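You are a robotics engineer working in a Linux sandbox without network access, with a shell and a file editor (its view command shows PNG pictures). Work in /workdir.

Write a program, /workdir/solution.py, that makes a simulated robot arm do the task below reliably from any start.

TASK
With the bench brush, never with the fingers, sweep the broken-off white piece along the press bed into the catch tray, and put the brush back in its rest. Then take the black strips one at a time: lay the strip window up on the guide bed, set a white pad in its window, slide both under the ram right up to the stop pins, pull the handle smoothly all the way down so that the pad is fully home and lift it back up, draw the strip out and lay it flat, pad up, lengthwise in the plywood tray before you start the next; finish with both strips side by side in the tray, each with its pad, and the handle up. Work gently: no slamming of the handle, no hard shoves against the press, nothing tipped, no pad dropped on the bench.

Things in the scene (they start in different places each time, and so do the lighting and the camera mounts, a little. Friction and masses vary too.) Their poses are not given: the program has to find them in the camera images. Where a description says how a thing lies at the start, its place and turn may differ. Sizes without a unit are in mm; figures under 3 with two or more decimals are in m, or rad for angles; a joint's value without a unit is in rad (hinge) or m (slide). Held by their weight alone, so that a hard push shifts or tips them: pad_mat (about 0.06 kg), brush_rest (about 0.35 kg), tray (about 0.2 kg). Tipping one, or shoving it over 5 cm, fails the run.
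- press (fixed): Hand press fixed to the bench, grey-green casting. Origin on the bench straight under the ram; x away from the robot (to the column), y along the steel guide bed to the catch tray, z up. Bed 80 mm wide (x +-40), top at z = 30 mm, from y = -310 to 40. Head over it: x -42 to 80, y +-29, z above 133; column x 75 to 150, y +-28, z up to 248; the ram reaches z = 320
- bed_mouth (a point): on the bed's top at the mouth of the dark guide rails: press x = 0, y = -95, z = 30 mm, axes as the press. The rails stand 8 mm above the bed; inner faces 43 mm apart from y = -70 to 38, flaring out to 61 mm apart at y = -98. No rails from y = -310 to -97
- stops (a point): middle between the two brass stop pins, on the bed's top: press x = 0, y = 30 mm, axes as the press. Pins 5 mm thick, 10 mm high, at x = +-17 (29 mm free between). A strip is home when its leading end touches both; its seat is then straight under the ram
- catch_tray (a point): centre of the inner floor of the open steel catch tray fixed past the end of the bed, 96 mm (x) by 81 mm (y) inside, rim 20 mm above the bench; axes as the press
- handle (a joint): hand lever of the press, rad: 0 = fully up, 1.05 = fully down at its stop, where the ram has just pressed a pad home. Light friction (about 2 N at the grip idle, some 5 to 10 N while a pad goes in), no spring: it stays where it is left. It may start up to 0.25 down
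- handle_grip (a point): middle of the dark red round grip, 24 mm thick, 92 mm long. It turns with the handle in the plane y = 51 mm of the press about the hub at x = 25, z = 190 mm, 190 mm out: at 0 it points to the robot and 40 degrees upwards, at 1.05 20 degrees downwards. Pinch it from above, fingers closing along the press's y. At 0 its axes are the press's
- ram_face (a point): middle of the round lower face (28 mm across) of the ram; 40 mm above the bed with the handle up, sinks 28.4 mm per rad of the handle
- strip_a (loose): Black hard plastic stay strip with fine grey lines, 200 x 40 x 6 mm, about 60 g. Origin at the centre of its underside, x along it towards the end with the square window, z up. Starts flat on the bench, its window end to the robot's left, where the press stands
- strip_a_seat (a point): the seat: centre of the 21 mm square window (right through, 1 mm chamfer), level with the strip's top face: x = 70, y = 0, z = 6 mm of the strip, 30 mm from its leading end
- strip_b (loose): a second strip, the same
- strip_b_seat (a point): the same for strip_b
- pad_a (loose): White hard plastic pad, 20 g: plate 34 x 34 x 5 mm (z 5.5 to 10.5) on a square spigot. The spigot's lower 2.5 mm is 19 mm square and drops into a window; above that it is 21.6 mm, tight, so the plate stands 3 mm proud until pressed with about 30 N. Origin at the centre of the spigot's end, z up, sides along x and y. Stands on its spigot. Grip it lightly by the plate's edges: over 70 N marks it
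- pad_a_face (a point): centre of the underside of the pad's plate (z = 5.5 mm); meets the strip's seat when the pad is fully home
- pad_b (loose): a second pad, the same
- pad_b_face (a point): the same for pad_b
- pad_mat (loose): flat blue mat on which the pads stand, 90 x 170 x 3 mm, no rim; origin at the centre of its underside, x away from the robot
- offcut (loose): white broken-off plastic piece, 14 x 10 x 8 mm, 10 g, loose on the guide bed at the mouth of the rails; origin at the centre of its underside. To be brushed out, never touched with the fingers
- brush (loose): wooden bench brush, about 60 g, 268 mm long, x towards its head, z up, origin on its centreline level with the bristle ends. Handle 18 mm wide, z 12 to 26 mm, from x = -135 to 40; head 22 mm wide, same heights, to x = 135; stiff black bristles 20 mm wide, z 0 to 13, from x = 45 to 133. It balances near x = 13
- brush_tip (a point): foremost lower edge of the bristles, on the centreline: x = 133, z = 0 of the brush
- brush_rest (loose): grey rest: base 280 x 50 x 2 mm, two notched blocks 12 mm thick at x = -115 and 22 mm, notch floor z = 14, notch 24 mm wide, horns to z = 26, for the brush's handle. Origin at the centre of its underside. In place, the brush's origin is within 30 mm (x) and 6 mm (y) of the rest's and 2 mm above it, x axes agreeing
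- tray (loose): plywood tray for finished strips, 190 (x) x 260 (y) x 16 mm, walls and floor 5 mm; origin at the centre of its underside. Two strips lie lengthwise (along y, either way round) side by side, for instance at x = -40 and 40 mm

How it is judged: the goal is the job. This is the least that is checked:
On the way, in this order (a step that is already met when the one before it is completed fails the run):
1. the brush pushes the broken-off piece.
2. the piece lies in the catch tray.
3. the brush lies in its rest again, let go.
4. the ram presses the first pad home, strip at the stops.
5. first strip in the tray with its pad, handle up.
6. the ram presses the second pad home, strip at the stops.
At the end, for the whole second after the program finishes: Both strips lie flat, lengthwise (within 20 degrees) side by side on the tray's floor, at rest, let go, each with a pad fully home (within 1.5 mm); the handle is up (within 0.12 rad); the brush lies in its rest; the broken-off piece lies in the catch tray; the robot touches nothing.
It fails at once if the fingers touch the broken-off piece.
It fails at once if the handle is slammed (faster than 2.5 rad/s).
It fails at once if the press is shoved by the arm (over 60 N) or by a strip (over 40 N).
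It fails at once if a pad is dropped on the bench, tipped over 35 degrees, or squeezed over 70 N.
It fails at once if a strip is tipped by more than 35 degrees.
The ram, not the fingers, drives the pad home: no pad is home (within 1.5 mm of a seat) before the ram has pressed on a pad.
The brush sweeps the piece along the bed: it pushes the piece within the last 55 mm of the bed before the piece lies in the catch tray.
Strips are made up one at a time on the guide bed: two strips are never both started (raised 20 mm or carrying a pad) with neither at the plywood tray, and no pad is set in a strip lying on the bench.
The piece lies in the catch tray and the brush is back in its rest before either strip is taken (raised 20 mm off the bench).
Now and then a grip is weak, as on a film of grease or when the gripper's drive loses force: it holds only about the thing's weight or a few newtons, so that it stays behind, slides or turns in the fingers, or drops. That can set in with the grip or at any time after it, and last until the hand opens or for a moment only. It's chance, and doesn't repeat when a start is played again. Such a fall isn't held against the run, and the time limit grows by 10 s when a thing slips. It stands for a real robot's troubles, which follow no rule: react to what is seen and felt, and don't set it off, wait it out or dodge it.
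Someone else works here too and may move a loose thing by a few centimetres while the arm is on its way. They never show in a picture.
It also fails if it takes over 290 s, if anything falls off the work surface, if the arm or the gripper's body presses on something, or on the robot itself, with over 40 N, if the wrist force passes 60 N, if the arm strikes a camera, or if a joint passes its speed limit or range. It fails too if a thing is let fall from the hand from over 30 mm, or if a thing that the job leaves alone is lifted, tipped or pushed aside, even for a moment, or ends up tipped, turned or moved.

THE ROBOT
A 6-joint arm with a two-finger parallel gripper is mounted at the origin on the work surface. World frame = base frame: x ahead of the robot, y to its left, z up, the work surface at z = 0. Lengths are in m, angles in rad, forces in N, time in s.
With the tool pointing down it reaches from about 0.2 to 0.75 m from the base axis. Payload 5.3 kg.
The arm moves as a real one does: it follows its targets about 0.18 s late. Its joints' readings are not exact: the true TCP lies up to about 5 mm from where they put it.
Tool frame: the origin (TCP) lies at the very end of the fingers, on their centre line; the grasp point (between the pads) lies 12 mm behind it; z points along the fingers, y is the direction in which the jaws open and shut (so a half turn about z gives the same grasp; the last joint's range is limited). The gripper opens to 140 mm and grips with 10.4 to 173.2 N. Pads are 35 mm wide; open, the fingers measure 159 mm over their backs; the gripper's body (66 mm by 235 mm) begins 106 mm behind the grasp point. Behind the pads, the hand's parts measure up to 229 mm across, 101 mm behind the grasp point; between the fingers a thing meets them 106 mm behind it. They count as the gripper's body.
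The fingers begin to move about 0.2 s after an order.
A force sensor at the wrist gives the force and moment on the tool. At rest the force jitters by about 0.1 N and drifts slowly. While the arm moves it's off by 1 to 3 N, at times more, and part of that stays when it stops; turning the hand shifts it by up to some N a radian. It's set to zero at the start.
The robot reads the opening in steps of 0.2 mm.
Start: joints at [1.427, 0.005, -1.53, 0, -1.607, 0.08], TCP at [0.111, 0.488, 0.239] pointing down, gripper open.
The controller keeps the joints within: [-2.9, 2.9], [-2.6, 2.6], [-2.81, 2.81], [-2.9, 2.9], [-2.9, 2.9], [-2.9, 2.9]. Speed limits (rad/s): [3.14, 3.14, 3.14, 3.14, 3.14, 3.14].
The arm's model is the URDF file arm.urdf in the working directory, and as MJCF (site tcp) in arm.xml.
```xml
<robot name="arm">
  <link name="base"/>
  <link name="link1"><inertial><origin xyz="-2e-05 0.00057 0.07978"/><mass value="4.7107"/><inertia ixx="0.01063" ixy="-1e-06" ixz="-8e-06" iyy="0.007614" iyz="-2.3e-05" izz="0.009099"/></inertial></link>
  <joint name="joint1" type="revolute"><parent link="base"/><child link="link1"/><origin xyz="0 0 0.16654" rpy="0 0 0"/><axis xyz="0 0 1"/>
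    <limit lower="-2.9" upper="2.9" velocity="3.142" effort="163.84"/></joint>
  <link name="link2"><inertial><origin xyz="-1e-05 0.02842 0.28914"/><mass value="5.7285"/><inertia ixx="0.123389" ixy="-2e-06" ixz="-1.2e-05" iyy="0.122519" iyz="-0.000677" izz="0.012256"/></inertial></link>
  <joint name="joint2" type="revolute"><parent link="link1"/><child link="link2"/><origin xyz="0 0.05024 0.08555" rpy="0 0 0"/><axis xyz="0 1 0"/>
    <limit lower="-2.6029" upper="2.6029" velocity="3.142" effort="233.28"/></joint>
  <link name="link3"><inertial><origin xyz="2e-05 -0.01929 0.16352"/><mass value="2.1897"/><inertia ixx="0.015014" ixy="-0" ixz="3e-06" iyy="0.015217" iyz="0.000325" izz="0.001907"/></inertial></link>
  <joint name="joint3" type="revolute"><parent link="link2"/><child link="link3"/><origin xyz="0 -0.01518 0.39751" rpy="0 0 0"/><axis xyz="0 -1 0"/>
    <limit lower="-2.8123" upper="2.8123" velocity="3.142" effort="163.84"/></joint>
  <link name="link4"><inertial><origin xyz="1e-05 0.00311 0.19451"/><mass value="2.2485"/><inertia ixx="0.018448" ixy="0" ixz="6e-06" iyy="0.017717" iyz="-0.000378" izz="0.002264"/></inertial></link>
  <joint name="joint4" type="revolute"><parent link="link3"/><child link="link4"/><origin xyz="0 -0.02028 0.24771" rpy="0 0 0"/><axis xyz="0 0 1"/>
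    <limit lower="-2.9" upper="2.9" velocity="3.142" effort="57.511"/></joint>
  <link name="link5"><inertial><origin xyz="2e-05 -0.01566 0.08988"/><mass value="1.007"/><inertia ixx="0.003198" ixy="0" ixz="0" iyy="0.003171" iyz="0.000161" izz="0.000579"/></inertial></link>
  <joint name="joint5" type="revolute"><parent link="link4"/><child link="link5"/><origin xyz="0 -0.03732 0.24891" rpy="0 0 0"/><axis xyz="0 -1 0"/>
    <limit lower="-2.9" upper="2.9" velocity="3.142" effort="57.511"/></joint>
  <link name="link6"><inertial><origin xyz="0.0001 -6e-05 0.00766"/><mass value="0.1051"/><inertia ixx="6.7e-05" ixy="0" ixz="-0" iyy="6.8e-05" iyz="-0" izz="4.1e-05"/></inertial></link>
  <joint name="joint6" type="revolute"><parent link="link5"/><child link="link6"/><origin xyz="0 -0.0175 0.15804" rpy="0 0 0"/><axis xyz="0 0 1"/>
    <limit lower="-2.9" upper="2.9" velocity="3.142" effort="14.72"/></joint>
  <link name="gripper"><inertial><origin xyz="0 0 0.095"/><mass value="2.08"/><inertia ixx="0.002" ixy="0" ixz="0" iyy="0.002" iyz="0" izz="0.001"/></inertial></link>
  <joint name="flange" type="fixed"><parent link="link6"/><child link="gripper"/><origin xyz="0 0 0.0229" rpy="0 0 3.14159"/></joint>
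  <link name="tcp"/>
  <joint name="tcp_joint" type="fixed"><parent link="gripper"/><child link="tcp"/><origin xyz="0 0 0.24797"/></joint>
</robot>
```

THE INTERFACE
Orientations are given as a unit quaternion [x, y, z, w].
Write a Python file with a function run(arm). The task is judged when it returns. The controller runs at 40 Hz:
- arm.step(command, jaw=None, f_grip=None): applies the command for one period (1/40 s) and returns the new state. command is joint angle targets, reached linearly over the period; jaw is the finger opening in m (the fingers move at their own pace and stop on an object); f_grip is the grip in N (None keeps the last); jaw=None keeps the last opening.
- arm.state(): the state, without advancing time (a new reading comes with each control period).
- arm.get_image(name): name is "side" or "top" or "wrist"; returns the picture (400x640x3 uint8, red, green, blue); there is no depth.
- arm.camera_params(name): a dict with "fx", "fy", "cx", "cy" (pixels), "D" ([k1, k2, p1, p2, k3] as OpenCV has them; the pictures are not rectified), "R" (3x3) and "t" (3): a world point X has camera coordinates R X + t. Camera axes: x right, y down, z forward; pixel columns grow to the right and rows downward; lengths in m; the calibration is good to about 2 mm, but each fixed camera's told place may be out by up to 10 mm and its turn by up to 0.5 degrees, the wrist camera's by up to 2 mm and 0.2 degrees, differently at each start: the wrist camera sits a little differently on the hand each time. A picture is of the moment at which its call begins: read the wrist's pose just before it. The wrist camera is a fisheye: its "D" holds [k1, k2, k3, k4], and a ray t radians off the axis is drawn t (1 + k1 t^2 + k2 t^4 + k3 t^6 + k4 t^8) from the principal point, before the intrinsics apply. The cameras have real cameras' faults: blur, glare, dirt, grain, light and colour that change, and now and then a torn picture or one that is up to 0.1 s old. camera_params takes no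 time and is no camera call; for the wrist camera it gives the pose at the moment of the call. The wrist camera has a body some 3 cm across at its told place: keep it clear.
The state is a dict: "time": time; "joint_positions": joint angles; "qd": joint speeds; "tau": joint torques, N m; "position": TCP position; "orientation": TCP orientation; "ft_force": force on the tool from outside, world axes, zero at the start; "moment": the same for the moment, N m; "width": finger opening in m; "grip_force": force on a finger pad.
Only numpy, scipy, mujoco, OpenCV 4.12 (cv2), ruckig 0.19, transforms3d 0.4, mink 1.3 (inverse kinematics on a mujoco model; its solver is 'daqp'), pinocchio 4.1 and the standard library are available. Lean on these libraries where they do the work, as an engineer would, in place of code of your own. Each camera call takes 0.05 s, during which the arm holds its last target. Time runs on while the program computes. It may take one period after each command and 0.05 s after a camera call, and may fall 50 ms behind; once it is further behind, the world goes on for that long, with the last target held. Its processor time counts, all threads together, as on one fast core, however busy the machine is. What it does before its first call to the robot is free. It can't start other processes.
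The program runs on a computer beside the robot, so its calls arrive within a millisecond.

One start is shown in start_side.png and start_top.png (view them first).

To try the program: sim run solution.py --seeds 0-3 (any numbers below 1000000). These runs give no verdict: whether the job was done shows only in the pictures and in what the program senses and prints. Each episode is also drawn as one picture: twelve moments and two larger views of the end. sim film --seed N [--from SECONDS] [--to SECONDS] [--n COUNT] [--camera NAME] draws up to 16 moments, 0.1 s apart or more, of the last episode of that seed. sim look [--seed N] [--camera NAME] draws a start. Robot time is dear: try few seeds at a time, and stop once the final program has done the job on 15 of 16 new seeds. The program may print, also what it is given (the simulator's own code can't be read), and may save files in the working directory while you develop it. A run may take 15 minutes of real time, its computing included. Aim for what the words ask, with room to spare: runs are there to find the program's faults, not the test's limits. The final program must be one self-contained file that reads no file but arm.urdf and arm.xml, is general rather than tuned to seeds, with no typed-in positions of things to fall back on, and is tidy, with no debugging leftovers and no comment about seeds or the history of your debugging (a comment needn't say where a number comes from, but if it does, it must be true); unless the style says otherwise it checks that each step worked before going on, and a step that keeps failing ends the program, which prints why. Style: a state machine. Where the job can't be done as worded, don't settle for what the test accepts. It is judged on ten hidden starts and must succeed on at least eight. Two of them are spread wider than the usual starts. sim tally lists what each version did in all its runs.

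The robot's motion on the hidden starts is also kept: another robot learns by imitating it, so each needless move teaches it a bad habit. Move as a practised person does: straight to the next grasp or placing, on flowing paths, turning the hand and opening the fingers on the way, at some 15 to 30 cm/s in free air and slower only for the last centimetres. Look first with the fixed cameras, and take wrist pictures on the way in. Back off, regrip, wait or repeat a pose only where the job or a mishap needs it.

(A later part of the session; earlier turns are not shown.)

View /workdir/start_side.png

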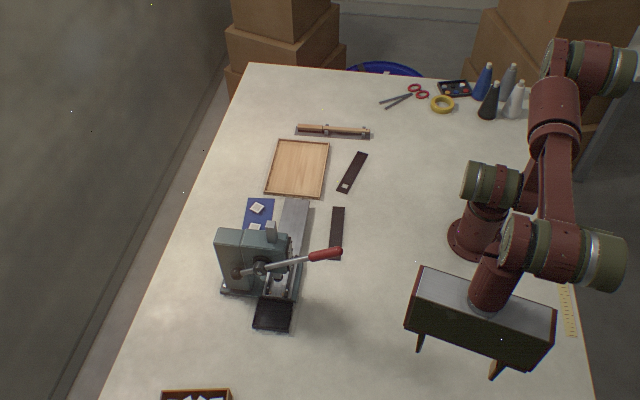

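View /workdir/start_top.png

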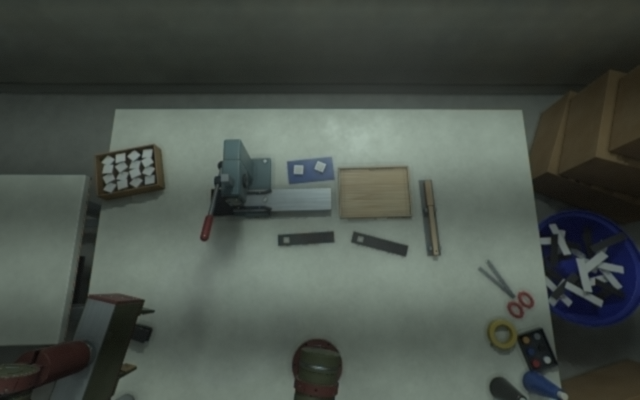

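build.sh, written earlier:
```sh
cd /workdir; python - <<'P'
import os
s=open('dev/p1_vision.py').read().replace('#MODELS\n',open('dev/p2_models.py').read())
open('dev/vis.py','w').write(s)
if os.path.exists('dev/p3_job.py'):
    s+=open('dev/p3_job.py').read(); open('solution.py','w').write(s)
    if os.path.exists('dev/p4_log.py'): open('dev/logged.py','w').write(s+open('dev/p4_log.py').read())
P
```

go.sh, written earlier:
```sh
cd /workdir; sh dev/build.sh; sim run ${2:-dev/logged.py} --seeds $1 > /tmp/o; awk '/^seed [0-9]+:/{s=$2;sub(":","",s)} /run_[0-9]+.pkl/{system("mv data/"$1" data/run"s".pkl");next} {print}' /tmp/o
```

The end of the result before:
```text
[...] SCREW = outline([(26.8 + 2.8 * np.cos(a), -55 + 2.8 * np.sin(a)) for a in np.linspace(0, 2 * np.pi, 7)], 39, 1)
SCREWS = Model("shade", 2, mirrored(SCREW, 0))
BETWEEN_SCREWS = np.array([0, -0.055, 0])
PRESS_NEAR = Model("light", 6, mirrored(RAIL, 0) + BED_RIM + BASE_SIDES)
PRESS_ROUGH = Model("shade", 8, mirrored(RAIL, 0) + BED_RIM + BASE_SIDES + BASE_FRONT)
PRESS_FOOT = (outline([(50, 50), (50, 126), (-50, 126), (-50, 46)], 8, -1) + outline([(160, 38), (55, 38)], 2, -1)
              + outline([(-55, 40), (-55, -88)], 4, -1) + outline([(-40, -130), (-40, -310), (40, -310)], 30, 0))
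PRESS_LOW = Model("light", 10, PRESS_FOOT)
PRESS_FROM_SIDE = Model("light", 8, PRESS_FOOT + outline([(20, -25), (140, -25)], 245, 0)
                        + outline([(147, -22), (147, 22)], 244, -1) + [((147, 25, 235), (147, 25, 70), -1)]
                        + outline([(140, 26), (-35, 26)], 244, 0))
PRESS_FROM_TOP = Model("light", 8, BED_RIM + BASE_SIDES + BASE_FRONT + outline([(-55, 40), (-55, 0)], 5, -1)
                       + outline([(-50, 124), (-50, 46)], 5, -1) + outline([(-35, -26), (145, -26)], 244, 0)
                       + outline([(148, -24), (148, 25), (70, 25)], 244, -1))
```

```bash
cd /workdir && cat > /tmp/e.py <<'EOF'
import sys;sys.path.insert(0,'/workdir/dev');from ed import edit
edit('p1_vision.py',
"        return Fit(pose, (weight * (np.abs(offset) < (1.2 if model.sharp else 1.7))).sum() / max(seen.sum(), 1), seen.mean())",
"        on_edge = np.abs(offset) < (1.2 if model.sharp else 1.7)\n        return Fit(pose, (weight * on_edge).sum() / max(seen.sum(), 1), seen.mean())")
edit('p3_job.py',
'"""The joint target: led against the arm\'s lag and friction, and trimmed by the error left when slow and free."""',
'"""The joint target: led against lag and friction, and trimmed by the error left when slow and free."""',
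"PROBES = [(x * MM, y * MM) for x, y in ((-0.6, 0), (-2.2, 0), (1.0, 0), (-0.6, 1.6), (-0.6, -1.6))]     # tries for the window",
"PROBES = MM * np.array([(-0.6, 0), (-2.2, 0), (1.0, 0), (-0.6, 1.6), (-0.6, -1.6)])     # tries for the window",
"        freedom = (0.01, 0.01, 3 * MM, 0.1, 0, 0) if thing is self.tray else ON_PLANE   # the tray is wide: its scale tells\n",
"        freedom = ON_PLANE\n        if thing is self.tray:      # it is so wide that a small error in its height shows in its scale\n            freedom = (0.01, 0.01, 3 * MM, 0.1, 0, 0)\n",
'"""The broken-off piece\'s (x, y) in the press\'s frame, or None. It is sought at the mouth or all along the lane."""',
'"""The broken-off piece\'s (x, y) in the press\'s frame, or None; sought at the mouth or all along the lane."""',
"""        score, pose = max((view.search(model, guess, reach, turns(90, 15)[1:], MM)[0] for model in (PIECE, PIECE_IN_GLARE)),
                          key=lambda found: found[0])
""",
"""        finds = [view.search(model, guess, reach, turns(90, 15)[1:], MM)[0] for model in (PIECE, PIECE_IN_GLARE)]
        score, pose = max(finds, key=lambda found: found[0])
""",
"        self.press_seen_near = False\n",
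"""        self.press = self.tray = self.mat = self.rest = self.brush = None
        self.strips, self.pads = [], []     # the pads are those not yet set in a strip
        self.press_from_side = self.press_from_top = None       # its pose as each fixed camera has it
        self.side_at_start = None
        self.press_seen_near = False
""",
"        piece = [0.0, -0.085]       # the mouth of the rails, unless the piece is seen\n","        piece = None\n",
"""            self.check_grip(view)
            if not self.locate_press(view):
                return False
            piece[:] =""","""            nonlocal piece
            self.check_grip(view)
            if not self.locate_press(view):
                return False
            piece =""",
"if abs(piece[0]) > 3 * MM else 0.0","if piece and abs(piece[0]) > 3 * MM else 0.0",
("        \"\"\"Run the swing (way 1","    def leave_handle"),
'''        """Run the swing (way 1 is down, -1 up); halt and return True at a hard stop.

        A pad going in resists more and more too, but slowly. So a firm force counts only if it
        has risen steeply; at the most force the swing ends in any case.
        """
        robot, record = self.robot, []
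        while robot.strokes:
            robot.tick()
            angle = self.grip_angle()
            force = way * np.dot(robot.force, handle_frame(self.lever, angle)[:3, 2])
            before = next((then for at, then in reversed(record) if way * (angle - at) > 0.015), force)
            record.append((angle, force))
            hard = force > firm and force - before > 9
            if hard or force > most:
                robot.halt()
                self.handle_angle = angle
                return hard
        return False

''',
("    def pull_handle","    # ------------------------------------------------------------ states: stowing"),
'''    def pull_handle(self):
        """Pull the handle down, slowly while the pad goes in, until its stop is felt; then start it back up."""
        if self.handle_angle < 0.90:
            self.swing(0.90, 0.14)
        self.swing(HANDLE_STOP + 0.08, 0.022, 0.012)
        if not self.swing_to_stop(1, 14, 24) or self.handle_angle < HANDLE_STOP - 0.09:
            raise Mishap("the handle was not felt to reach its stop")
        self.stage = "pressed"
        self.swing(self.handle_angle - (HANDLE_STOP - 0.045), 0.16)
        return self.lift_handle

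    def lift_handle(self):
        """Lift the handle, let it go, and see that it is up."""
        self.swing_to_stop(-1, 8, 12)
        self.leave_handle()
        self.robot.finish(0.05)
        if self.read_handle() > 0.09:
            raise Redo("the handle is not up", self.take_handle)
        return self.take_strip

''',
"    def survey(self):\n",'    def survey(self):\n        """Find everything with the fixed cameras."""\n',
"    def take_brush(self):\n",'    def take_brush(self):\n        """Grip the brush near its balance."""\n',
"    def sweep(self):\n",'    def sweep(self):\n        """Push the piece down the lane with the bristles, and see that it lies in the catch tray."""\n',
"    def return_brush(self):\n",'    def return_brush(self):\n        """Lay the brush in its rest."""\n',
"    def next_strip(self):\n",'    def next_strip(self):\n        """Choose the nearest strip still to be made up, or end the job."""\n',
"    def lay_strip(self):\n",'    def lay_strip(self):\n        """Lay the strip on the open end of the bed, window towards the ram."""\n',
"    def take_pad(self):\n",'    def take_pad(self):\n        """Grip the nearest pad lightly by its edges."""\n',
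"    def bring_pad(self):\n",'    def bring_pad(self):\n        """Carry the pad to just above the window, and see that the strip is still there."""\n',
"    def slide_in(self):\n",'    def slide_in(self):\n        """Slide the strip between the rails, yielding to them, until the stop pins are felt."""\n',
"    def take_handle(self):\n",'    def take_handle(self):\n        """Pinch the handle\'s grip from above."""\n',
"    def stow(self):\n",'    def stow(self):\n        """Draw the strip out and lay it in the free half of the plywood tray."""\n',
)
EOF
python /tmp/e.py && sh dev/build.sh && awk 'length>120{print FNR}' solution.py; sh dev/go.sh 20-23; python dev/sum.py 20 21 22 23
```

```text
seed 20: ran (33.17 s, 0.62 s of it while the program computed)
  peaks (forces smoothed over 0.04 s; joint_speed as a share of its limit): {'wrist_N': 11.36, 'joint_speed': 0.41}; upsets: ['strip_a was moved 26 mm at 3.0 s']
  printed:
    15.8 return_brush: the wrist camera gives no steady sight of the place; trying again.
    17.7 return_brush: the wrist camera gives no steady sight of the place; trying again.
    24.8 return_brush: the wrist camera gives no steady sight of the place; trying again.
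    31.7 Stopped: return_brush keeps failing: the wrist camera gives no steady sight of the place.
seed 21: ran (79.02 s, 0.42 s of it while the program computed)
  peaks (forces smoothed over 0.04 s; joint_speed as a share of its limit): {'wrist_N': 22.4, 'joint_speed': 0.47}
  printed:
    59.6 slide_in: the strip was not felt to reach the stops; trying again.
    77.5 Done: the bed is swept and both strips lie in the tray with their pads pressed home.
seed 22: ran (85.04 s, 0.52 s of it while the program computed)
  peaks (forces smoothed over 0.04 s; joint_speed as a share of its limit): {'wrist_N': 24.63, 'joint_speed': 0.48}
  printed:
    50.3 lay_strip: it slipped from the fingers; trying again.
    83.5 Done: the bed is swept and both strips lie in the tray with their pads pressed home.
seed 23: ran (93.04 s, 0.67 s of it while the program computed)
  peaks (forces smoothed over 0.04 s; joint_speed as a share of its limit): {'wrist_N': 21.97, 'joint_speed': 0.49}; upsets: ['strip_a was moved 27 mm at 2.1 s']
  printed:
    8.1 return_brush: it slipped from the fingers; trying again.
    21.2 return_brush: the wrist camera gives no steady sight of the place; trying again.
    91.5 Done: the bed is swept and both strips lie in the tray with their pads pressed home.
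seed 20 drawn, picture: /workdir/pics/film_60_20.png
seed 21 drawn, picture: /workdir/pics/film_60_21.png
seed 22 drawn, picture: /workdir/pics/film_60_22.png
seed 23 drawn, picture: /workdir/pics/film_60_23.png
4 run
--20: 32s views 56 fix 0.3 -0.5 0.3 floor  | high 0.06
    home  | handle  | swing 
    piece [ -1. -88.] [ -1. -88.] spots 0.84 NONE REST REST REST REST REST REST REST REST REST REST pressfail 
    F recover 13
--21: 78s views 53 fix 1.0 -0.7 0.0 floor -1.82 -1.80 | high -0.15 -0.20 -0.43 -0.09 -0.01 -0.49 -0.06 -0.01
    home -0.2 -70.2 30.8 -0.1 -65.3 31.0 -0.4 -69.2 31.6 | handle 0.027 0.017 0.022 0.011 | swing True 1.012 dy -0.1 False 0.014 dy -0.1 True 1.014 dy 0.0 False 0.019 dy 0.0
    piece [ -5. -64.] [ -5. -65.] spots 0.36 NONE  pressfail 
    F return_brush 12 take_strip 12 pull_handle 18 lift_handle 26
--22: 84s views 52 fix -0.2 -0.8 -1.1 floor -1.82 -1.80 | high 0.05 -0.13 -0.43 2.23 2.27 -0.13 0.01 -0.83 -0.06 -0.02
    home 0.1 -70.2 31.0 -0.1 -70.2 30.9 | handle -0.026 0.001 0.000 -0.001 | swing True 1.032 dy -0.2 False 0.038 dy -0.2 True 1.002 dy 0.1 False 0.008 dy 0.1
    piece [ -1. -68.] [ -1. -67.] spots 0.62 NONE REST pressfail 
    F return_brush 13 take_strip 24 lay_strip 8 set_pad 11 take_handle 9 pull_handle 20 lift_handle 26 stow 9
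    weak ['55.9:take_strip:6']
--23: 91s views 72 fix -0.4 -0.6 1.5 floor -1.83 -1.81 | high 0.00 12.10 -0.61 -0.01 -0.04 -0.68 -0.01 0.03
    home -0.1 -70.2 30.9 0.0 -70.4 30.9 | handle -0.002 0.007 0.008 0.012 | swing True 0.991 dy -0.4 False -0.013 dy -0.4 True 0.992 dy 1.6 False -0.012 dy 1.6
    piece [  1. -61.] [  2. -61.] spots 0.33 NONE REST REST pressfail 
    F recover 15 take_strip 12 take_handle 29 pull_handle 20 lift_handle 26
```

```bash
cd /workdir && python dev/log.py 20 | head -120; cat dev/mv.py
```

```bash
cd /workdir && python dev/log.py 23 | head -110
```

```text
  0.00 == survey
  0.00   view 0 ('top', 3)
  0.00   view 1 ('side', 3)
  0.00   view 2 ()
  0.00   view 3 ()
  0.00   view 4 ()
  0.00     fix (0.3 -0.5 0.3 y0.00 p0.00)
  0.00 == take_brush
  4.44   view 5 ()
  4.44     find REST ('(441.7 -409.4 0.0 y-4.86 p-0.00)', 's0.92 v0.68 sc0.26')
  4.44     find BRUSH ('(442.4 -408.4 2.0 y-4.98 p-0.00)', 's0.83 v0.74 sc0.50')
  4.84   view 6 ()
  4.84     find REST ('(441.0 -409.9 0.0 y-4.13 p-0.00)', 's0.95 v0.64 sc0.25')
  4.84     find BRUSH ('(441.8 -409.4 2.0 y-4.16 p-0.00)', 's1.00 v0.68 sc0.47')
  5.82     held (8.9 0.0 -12.5 y0.00 p17.74) w 18.0
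  5.82 == sweep
  6.59   view 7 ()
  6.59     grip None (9.5 0.0 -12.7 y0.00 p17.74) [('(0.8 0.6 -0.2 y-0.00 p18.25)', '0.95')]
  7.12   view 8 ()
  7.12     grip None (7.4 0.0 -12.1 y0.00 p17.74) [('(-2.0 0.5 0.7 y0.00 p18.18)', '0.84')]
  7.64   view 9 ()
  7.64     grip None (9.7 0.0 -12.8 y0.00 p17.74) [('(2.3 0.6 -0.7 y-0.00 p17.96)', '0.98')]
  8.09   view 10 ()
  8.09     grip None (9.9 0.0 -12.9 y0.00 p17.74) [('(0.2 0.4 -0.1 y-0.00 p17.56)', '1.00')]
  8.09     press True (525.1 283.0 0.0 y0.30 p-0.00) ['SCR 1.00', 'PRE 0.76'] sc 0.34
  8.09     piece [ -1. -88.]
  8.47   view 11 ()
  8.47     grip None (9.4 0.0 -12.7 y0.00 p17.74) [('(-0.5 0.3 0.2 y0.00 p17.67)', '1.00')]
  8.47     press True (526.4 282.1 0.0 y0.11 p-0.00) ['SCR 1.00', 'PRE 0.77'] sc 0.45
  8.47     piece [ -1. -88.]
  9.09     feel True (526.8 11.8 39.3 y90.18 p-17.75) err [-0.1  0.5]
  9.09     high 0.06
 12.12   view 12 ('side',)
 12.12     spots 0.84
 12.12 == return_brush
 12.64   view 13 ()
 12.64     grip None (10.0 0.0 -12.9 y0.00 p17.74) [('(0.6 0.3 -0.2 y-0.00 p17.49)', '1.00')]
 13.17   view 14 ()
 13.17     grip None (10.0 0.0 -12.9 y0.00 p17.74) [('(-0.0 0.2 0.0 y0.00 p17.82)', '0.93')]
 13.69   view 15 ()
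 13.69     grip None (11.3 0.0 -13.3 y0.00 p17.74) [('(1.3 0.3 -0.4 y-0.00 p17.20)', '0.74'), ('(0.1 0.1 -0.0 y0.00 p24.57)', '0.45'), ('(-0.0 -0.1 0.0 y0.00 p31.42)', '0.42'), ('(0.3 0.8 -0.1 y0.00 p11.33)', '0.80'), ('(27.9 0.3 -8.9 y0.00 p17.82)', '0.58')]
 14.42   view 16 ()
 14.42     grip None (9.9 0.0 -12.9 y0.00 p17.74) [('(-1.4 0.1 0.4 y-0.00 p17.80)', '1.00')]
 14.42     find REST ('(471.2 -415.1 0.0 y-3.00 p-0.00)', 's0.70 v0.52 sc0.17')
 14.52   view 17 ()
 14.52     grip None (9.7 0.0 -12.8 y0.00 p17.74) [('(-0.3 0.3 0.1 y-0.00 p17.69)', '1.00')]
 14.52     find REST ('(464.4 -411.7 0.0 y-4.32 p-0.00)', 's0.92 v0.56 sc0.20')
 14.59   view 18 ()
 14.59     grip None (9.5 0.0 -12.7 y0.00 p17.74) [('(-0.2 0.4 0.0 y0.00 p17.53)', '1.00')]
 14.59     find REST ('(461.4 -411.6 0.0 y-4.24 p-0.00)', 's0.88 v0.54 sc0.20')
 14.67   view 19 ()
 14.67     grip None (9.5 0.0 -12.7 y0.00 p17.74) [('(-0.0 0.3 0.0 y0.00 p17.49)', '1.00')]
 14.67     find REST ('(460.8 -411.5 0.0 y-4.31 p-0.00)', 's0.92 v0.52 sc0.20')
 15.12   view 20 ()
 15.12     grip None (9.8 0.0 -12.8 y0.00 p17.74) [('(0.3 0.3 -0.1 y-0.00 p17.66)', '1.00')]
 15.12     find REST ('(482.0 -412.9 0.0 y-4.56 p-0.00)', 's0.87 v0.51 sc0.18')
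 15.19   view 21 ()
 15.19     grip None (9.9 0.0 -12.9 y0.00 p17.74) [('(0.1 0.3 -0.0 y0.00 p17.77)', '1.00')]
 15.19     find REST ('(484.5 -413.0 0.0 y-4.55 p-0.00)', 's0.86 v0.52 sc0.18')
 15.27   view 22 ()
 15.27     grip None (9.9 0.0 -12.9 y0.00 p17.74) [('(0.0 0.3 -0.0 y-0.00 p17.79)', '1.00')]
 15.27     find REST ('(485.7 -413.1 0.0 y-4.48 p-0.00)', 's0.81 v0.52 sc0.18')
 15.74   view 23 ()
 15.74     grip None (10.2 0.0 -12.9 y0.00 p17.74) [('(0.2 0.3 -0.1 y-0.00 p17.97)', '1.00')]
 15.74     find REST ('(507.4 -414.4 0.0 y-5.09 p-0.00)', 's0.78 v0.54 sc0.15')
 15.82   view 24 ()
 15.82     grip None (10.2 0.0 -12.9 y0.00 p17.74) [('(0.1 0.4 -0.0 y0.00 p18.01)', '1.00')]
 15.82     find REST ('(509.0 -414.5 0.0 y-5.07 p-0.00)', 's0.78 v0.54 sc0.15')
 15.82 ** return_brush: the wrist camera gives no steady sight of the place; trying again.
 15.82 == return_brush
 16.27   view 25 ()
 16.27     grip None (10.4 0.0 -13.0 y0.00 p17.74) [('(0.3 0.3 -0.1 y0.00 p18.19)', '1.00')]
 16.27     find REST ('(543.3 -416.9 0.0 y-3.01 p-0.00)', 's0.92 v0.39 sc0.10')
 16.37   view 26 ()
 16.37     grip None (10.4 0.0 -13.0 y0.00 p17.74) [('(0.1 0.3 -0.0 y-0.00 p18.26)', '1.00')]
 16.37     find REST ('(539.9 -416.8 0.0 y-5.26 p-0.00)', 's0.66 v0.53 sc0.14')
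 16.47   view 27 ()
 16.47     grip None (10.3 0.0 -13.0 y0.00 p17.74) [('(-0.1 0.2 0.0 y-0.00 p18.20)', '1.00')]
 16.47     find REST ('(536.5 -416.6 0.0 y-3.94 p-0.00)', 's0.75 v0.50 sc0.14')
 16.54   view 28 ()
 16.54     grip None (10.3 0.0 -13.0 y0.00 p17.74) [('(0.1 0.2 -0.0 y-0.00 p18.17)', '1.00')]
 16.54     find REST ('(532.7 -415.5 0.0 y-3.89 p-0.00)', 's0.69 v0.51 sc0.15')
 16.62   view 29 ()
 16.62     grip None (10.2 0.0 -13.0 y0.00 p17.74) [('(-0.0 0.3 0.0 y0.00 p18.10)', '1.00')]
 16.62     find REST ('(530.7 -416.0 0.0 y-5.40 p-0.00)', 's0.73 v0.53 sc0.15')
 16.69   view 30 ()
 16.69     grip None (10.2 0.0 -12.9 y0.00 p17.74) [('(0.0 0.3 -0.0 y0.00 p18.04)', '1.00')]
 16.69     find REST ('(530.2 -415.9 0.0 y-5.09 p-0.00)', 's0.74 v0.53 sc0.14')
 17.14   view 31 ()
 17.14     grip None (10.4 0.0 -13.0 y0.00 p17.74) [('(0.2 0.3 -0.1 y0.00 p18.17)', '1.00')]
 17.14     find REST ('(552.6 -418.2 0.0 y-6.30 p-0.00)', 's0.66 v0.57 sc0.11')
 17.22   view 32 ()
 17.22     grip None (10.4 0.0 -13.0 y0.00 p17.74) [('(0.1 0.3 -0.0 y0.00 p18.21)', '1.00')]
 17.22     find REST ('(553.3 -418.0 0.0 y-5.83 p-0.00)', 's0.68 v0.52 sc0.12')
 17.67   view 33 ()
 17.67     grip None (10.3 0.0 -13.0 y0.00 p17.74) [('(0.0 0.2 -0.0 y0.00 p18.18)', '1.00')]
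 17.67     find REST ('(573.5 -419.4 0.0 y-6.25 p-0.00)', 's0.64 v0.57 sc0.10')
 17.67 ** return_brush: the wrist camera gives no steady sight of the place; trying again.
 17.67 == recover
 19.27     feel True (539.5 -416.8 10.3 y-5.83 p-17.76) err [ 0.  -0.2]
 20.94   view 34 ()
 20.94     find TRAY ('(570.9 -198.8 0.0 y0.03 p0.00)', 's1.00 v1.00 sc0.59')
 20.94     find MAT ('(665.5 34.7 0.0 y-1.44 p-0.00)', 's1.00 v1.00 sc0.62')
 20.94     find REST ('(556.0 -419.9 0.0 y-5.99 p-0.00)', 's0.72 v0.94 sc0.23')
 20.94     find BRUSH ('(551.4 -418.4 2.0 y-5.77 p-0.00)', 's0.95 v1.00 sc0.68')
 20.94     find BRUSH ('(551.4 -418.4 2.0 y-5.77 p-0.00)', 's0.95 v1.00 sc0.61')
 20.94     find BRUSH ('(551.4 -418.4 2.0 y-5.77 p-0.00)', 's0.95 v1.00 sc0.58')
 20.94 == take_brush
 21.76   view 35 ()
 21.76     find REST ('(558.4 -419.2 0.0 y-6.35 p-0.00)', 's0.69 v0.69 sc0.17')
 21.76     find BRUSH ('(551.2 -417.8 2.0 y-6.22 p-0.00)', 's1.00 v0.73 sc0.49')
 22.73     held (8.3 0.0 -12.7 y0.00 p17.77) w 18.0
 22.73 == return_brush
 23.31   view 36 ()
 23.31     grip None (8.4 0.0 -12.7 y0.00 p17.77) [('(0.3 0.5 -0.1 y0.00 p18.57)', '1.00')]
 23.31     find REST ('(590.2 -419.4 0.0 y-6.76 p-0.00)', 's0.63 v0.38 sc0.09')
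 23.41   view 37 ()
 23.41     grip None (8.5 0.0 -12.7 y0.00 p17.77) [('(0.2 0.5 -0.1 y0.00 p18.59)', '1.00')]
 23.41     find REST ('(591.1 -420.4 0.0 y-7.35 p-0.00)', 's0.62 v0.38 sc0.04')
 23.51   view 38 ()
import sys,numpy as np,cv2;sys.path.insert(0,'/workdir/dev')
from log import load
ims=[];C={}
for a in sys.argv[1:]:
    s,i=a.split(':');L=C.setdefault(s,None) or load(s);C[s]=L
    if '.' in i or i.isdigit()==False:
        v=min(L['views'],key=lambda v:abs(v['t']-float(i)))
    else: v=L['views'][int(i)]
    im=v['img'];im=(255*np.clip(im/np.percentile(im,99),0,1)**.75).astype(np.uint8);k=2
    big=cv2.resize(im,None,fx=k,fy=k,interpolation=cv2.INTER_CUBIC)
    cs,_=cv2.findContours(cv2.resize(v['clear'],None,fx=k,fy=k,interpolation=0),cv2.RETR_LIST,1);cv2.drawContours(big,cs,-1,(0,120,255),1)
    last={n:(f,uv) for n,f,uv in v['fits'][::-1]}
    for j,(n,(f,uv)) in enumerate(last.items()):
        for u in uv: cv2.circle(big,tuple(np.int32((u+.5)*k)),1,[(255,0,0),(0,255,0),(255,0,255),(255,255,0)][j%4],-1)
    big=(big[:560,420:900] if v['fisheye'] else big[240:800,380:860]).copy();cv2.putText(big,f"{a} {v['state']} {v['t']:.1f}",(5,550),0,.6,(255,255,0));ims.append(big)
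ims+=[ims[0]*0]*(-len(ims)%4)
cv2.imwrite('/workdir/pics/a.png',np.vstack([np.hstack(ims[i:i+4]) for i in range(0,len(ims),4)])[...,::-1])
```

```text
  0.00 == survey
  0.00   view 0 ('top', 3)
  0.00   view 1 ('side', 3)
  0.00   view 2 ()
  0.00   view 3 ()
  0.00   view 4 ()
  0.00     fix (-0.4 -0.6 1.5 y0.00 p0.00)
  0.00 == take_brush
  4.53   view 5 ()
  4.53     find REST NONE ['0.40/0.72', '0.38/0.72', '0.38/0.72', '0.38/0.72']
  4.53     find BRUSH ('(451.8 -444.0 2.0 y1.38 p-0.00)', 's0.97 v0.75 sc0.47')
  4.88   view 6 ()
  4.88     find REST NONE ['0.53/0.76', '0.52/0.77', '0.48/0.74', '0.48/0.74']
  4.88     find BRUSH ('(451.5 -444.4 2.0 y2.05 p-0.00)', 's0.97 v0.68 sc0.43')
  7.18     feel False (439.5 -444.7 10.3 y2.05 p-17.76) err [0.1 0.1]
  7.58     held (9.2 0.0 -11.2 y0.00 p17.76) w 18.0
  7.58 == return_brush
  8.06 ** return_brush: it slipped from the fingers; trying again.
  8.06 == recover
  9.56   view 7 ()
  9.56     find TRAY ('(552.2 -253.6 0.0 y1.19 p0.00)', 's1.00 v0.95 sc0.35')
  9.56     find MAT ('(660.1 -30.5 0.0 y-8.87 p-0.00)', 's0.96 v1.00 sc0.50')
  9.56     find REST ('(448.3 -445.2 0.0 y2.11 p-0.00)', 's0.75 v0.94 sc0.62')
  9.56     find BRUSH ('(449.0 -445.2 2.0 y2.66 p-0.00)', 's0.97 v1.00 sc0.62')
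  9.56     find BRUSH ('(449.0 -445.2 2.0 y2.66 p-0.00)', 's0.97 v1.00 sc0.60')
  9.56     find BRUSH ('(449.0 -445.2 2.0 y2.66 p-0.00)', 's0.97 v1.00 sc0.53')
  9.56 == take_brush
 10.22   view 8 ()
 10.22     find REST ('(436.5 -445.0 0.0 y2.00 p-0.00)', 's0.66 v0.69 sc0.39')
 10.22     find BRUSH ('(449.4 -444.7 2.0 y2.66 p-0.00)', 's1.00 v0.78 sc0.48')
 10.34   view 9 ()
 10.34     find REST ('(435.5 -445.0 0.0 y1.91 p-0.00)', 's0.65 v0.64 sc0.32')
 10.34     find BRUSH ('(448.9 -444.6 2.0 y2.67 p-0.00)', 's0.98 v0.72 sc0.45')
 11.32     held (8.6 0.0 -12.8 y0.00 p17.76) w 18.0
 11.32 == sweep
 12.09   view 10 ()
 12.09     grip None (8.0 0.0 -12.6 y0.00 p17.76) [('(-0.7 0.7 0.2 y0.00 p17.98)', '0.83')]
 12.62   view 11 ()
 12.62     grip None (8.0 0.0 -12.6 y0.00 p17.76) [('(0.0 0.3 -0.0 y0.00 p17.82)', '0.80')]
 13.14   view 12 ()
 13.14     grip None (8.8 0.0 -12.8 y0.00 p17.76) [('(0.9 0.5 -0.3 y-0.00 p18.18)', '0.94')]
 13.57   view 13 ()
 13.57     grip None (9.5 0.0 -13.1 y0.00 p17.76) [('(0.7 0.3 -0.2 y-0.00 p17.72)', '1.00')]
 13.57     press True (518.8 240.2 0.0 y-2.51 p-0.00) ['SCR 1.00', 'PRE 0.56'] sc 0.33
 13.57     piece [  1. -61.]
 13.92   view 14 ()
 13.92     grip None (9.5 0.0 -13.0 y0.00 p17.76) [('(-0.0 0.4 0.0 y-0.00 p17.94)', '1.00')]
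 13.92     press True (519.3 239.3 0.0 y-2.55 p-0.00) ['SCR 1.00', 'PRE 0.70'] sc 0.39
 13.92     piece [  2. -61.]
 14.54     feel True (507.1 -31.4 39.5 y87.44 p-17.78) err [-0.1 -0. ]
 14.54     high 0.00
 17.57   view 15 ('side',)
 17.57     spots 0.33
 17.57 == return_brush
 18.09   view 16 ()
 18.09     grip None (9.7 0.0 -13.1 y0.00 p17.76) [('(0.2 0.1 -0.1 y0.00 p17.36)', '1.00')]
 18.62   view 17 ()
 18.62     grip None (9.2 0.0 -12.9 y0.00 p17.76) [('(-0.6 -0.1 0.2 y-0.00 p17.79)', '0.85')]
 19.14   view 18 ()
 19.14     grip None (8.9 0.0 -12.9 y0.00 p17.76) [('(-0.3 -0.1 0.1 y-0.00 p17.47)', '0.88')]
 19.79   view 19 ()
 19.79     grip None (8.8 0.0 -12.8 y0.00 p17.76) [('(-0.1 0.0 0.0 y-0.00 p17.64)', '1.00')]
 19.79     find REST ('(408.1 -446.5 0.0 y1.86 p-0.00)', 's0.74 v0.39 sc0.21')
 19.89   view 20 ()
 19.89     grip None (8.9 0.0 -12.9 y0.00 p17.76) [('(0.0 0.2 -0.0 y0.00 p17.77)', '1.00')]
 19.89     find REST ('(405.1 -446.7 0.0 y2.22 p-0.00)', 's0.71 v0.42 sc0.25')
 19.97   view 21 ()
 19.97     grip None (8.8 0.0 -12.8 y0.00 p17.76) [('(-0.1 0.2 0.0 y-0.00 p17.73)', '1.00')]
 19.97     find REST ('(411.0 -446.5 0.0 y2.30 p-0.00)', 's0.61 v0.42 sc0.24')
 20.04   view 22 ()
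 20.04     grip None (8.9 0.0 -12.8 y0.00 p17.76) [('(0.1 0.2 -0.0 y-0.00 p17.68)', '0.98')]
 20.04     find REST ('(410.6 -446.6 0.0 y2.25 p-0.00)', 's0.70 v0.42 sc0.24')
 20.52   view 23 ()
 20.52     grip None (8.7 0.0 -12.8 y0.00 p17.76) [('(-0.2 0.3 0.0 y0.00 p17.58)', '1.00')]
 20.52     find REST ('(388.9 -447.5 0.0 y2.28 p-0.00)', 's0.68 v0.42 sc0.26')
 20.59   view 24 ()
 20.59     grip None (8.8 0.0 -12.8 y0.00 p17.76) [('(0.0 0.3 -0.0 y-0.00 p17.58)', '1.00')]
 20.59     find REST ('(387.0 -447.2 0.0 y2.00 p-0.00)', 's0.70 v0.42 sc0.26')
 20.67   view 25 ()
 20.67     grip None (8.8 0.0 -12.8 y0.00 p17.76) [('(0.0 0.3 -0.0 y-0.00 p17.58)', '1.00')]
 20.67     find REST ('(385.7 -447.2 0.0 y1.94 p-0.00)', 's0.69 v0.44 sc0.27')
 21.14   view 26 ()
 21.14     grip None (8.7 0.0 -12.8 y0.00 p17.76) [('(-0.2 0.3 0.1 y0.00 p17.63)', '1.00')]
 21.14     find REST ('(363.7 -448.5 0.0 y2.18 p-0.00)', 's0.68 v0.42 sc0.29')
 21.22   view 27 ()
 21.22     grip None (8.8 0.0 -12.8 y0.00 p17.76) [('(0.1 0.3 -0.0 y-0.00 p17.60)', '1.00')]
 21.22     find REST ('(361.7 -448.5 0.0 y2.02 p-0.00)', 's0.69 v0.42 sc0.28')
 21.22 ** return_brush: the wrist camera gives no steady sight of the place; trying again.
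 21.22 == recover
 23.09     feel True (373.5 -447.6 5.8 y1.96 p-17.77) err [0.2 0. ]
 24.79   view 28 ()
 24.79     find TRAY ('(553.0 -254.5 0.0 y1.06 p0.00)', 's0.75 v0.62 sc0.26')
 24.79     find MAT ('(659.5 -31.7 0.0 y-8.92 p-0.00)', 's0.93 v0.55 sc0.30')
 24.79     find REST ('(394.2 -447.6 0.0 y2.04 p-0.00)', 's0.61 v0.96 sc0.57')
 24.79     find BRUSH ('(389.4 -447.5 2.0 y1.34 p-0.00)', 's0.90 v1.00 sc0.67')
 24.79     find BRUSH ('(389.4 -447.5 2.0 y1.34 p-0.00)', 's0.90 v1.00 sc0.63')
 24.79     find BRUSH ('(389.4 -447.5 2.0 y1.35 p-0.00)', 's0.90 v1.00 sc0.55')
 24.79 == take_brush
 25.62   view 29 ()
 25.62     find REST ('(365.8 -448.0 0.0 y1.93 p-0.00)', 's0.64 v0.62 sc0.39')
 25.62     find BRUSH ('(391.1 -446.6 2.0 y1.54 p-0.00)', 's0.94 v0.73 sc0.48')
 27.99     feel False (378.9 -447.1 10.3 y1.52 p-17.76) err [-0.2 -0.1]
 28.39     held (9.2 0.0 -11.2 y0.00 p17.76) w 18.0
 28.39 == return_brush
 29.22   view 30 ()
 29.22     grip None (10.4 0.0 -11.6 y0.00 p17.76) [('(1.1 -0.4 -0.4 y0.00 p16.89)', '1.00')]
 29.22     find REST ('(346.2 -448.6 0.0 y1.93 p-0.00)', 's0.73 v0.39 sc0.26')
 29.29   view 31 ()
 29.29     grip None (10.8 0.0 -11.8 y0.00 p17.76) [('(0.3 -0.3 -0.1 y0.00 p17.18)', '0.98')]
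 29.29     find REST ('(347.8 -448.4 0.0 y1.83 p-0.00)', 's0.77 v0.41 sc0.26')
```

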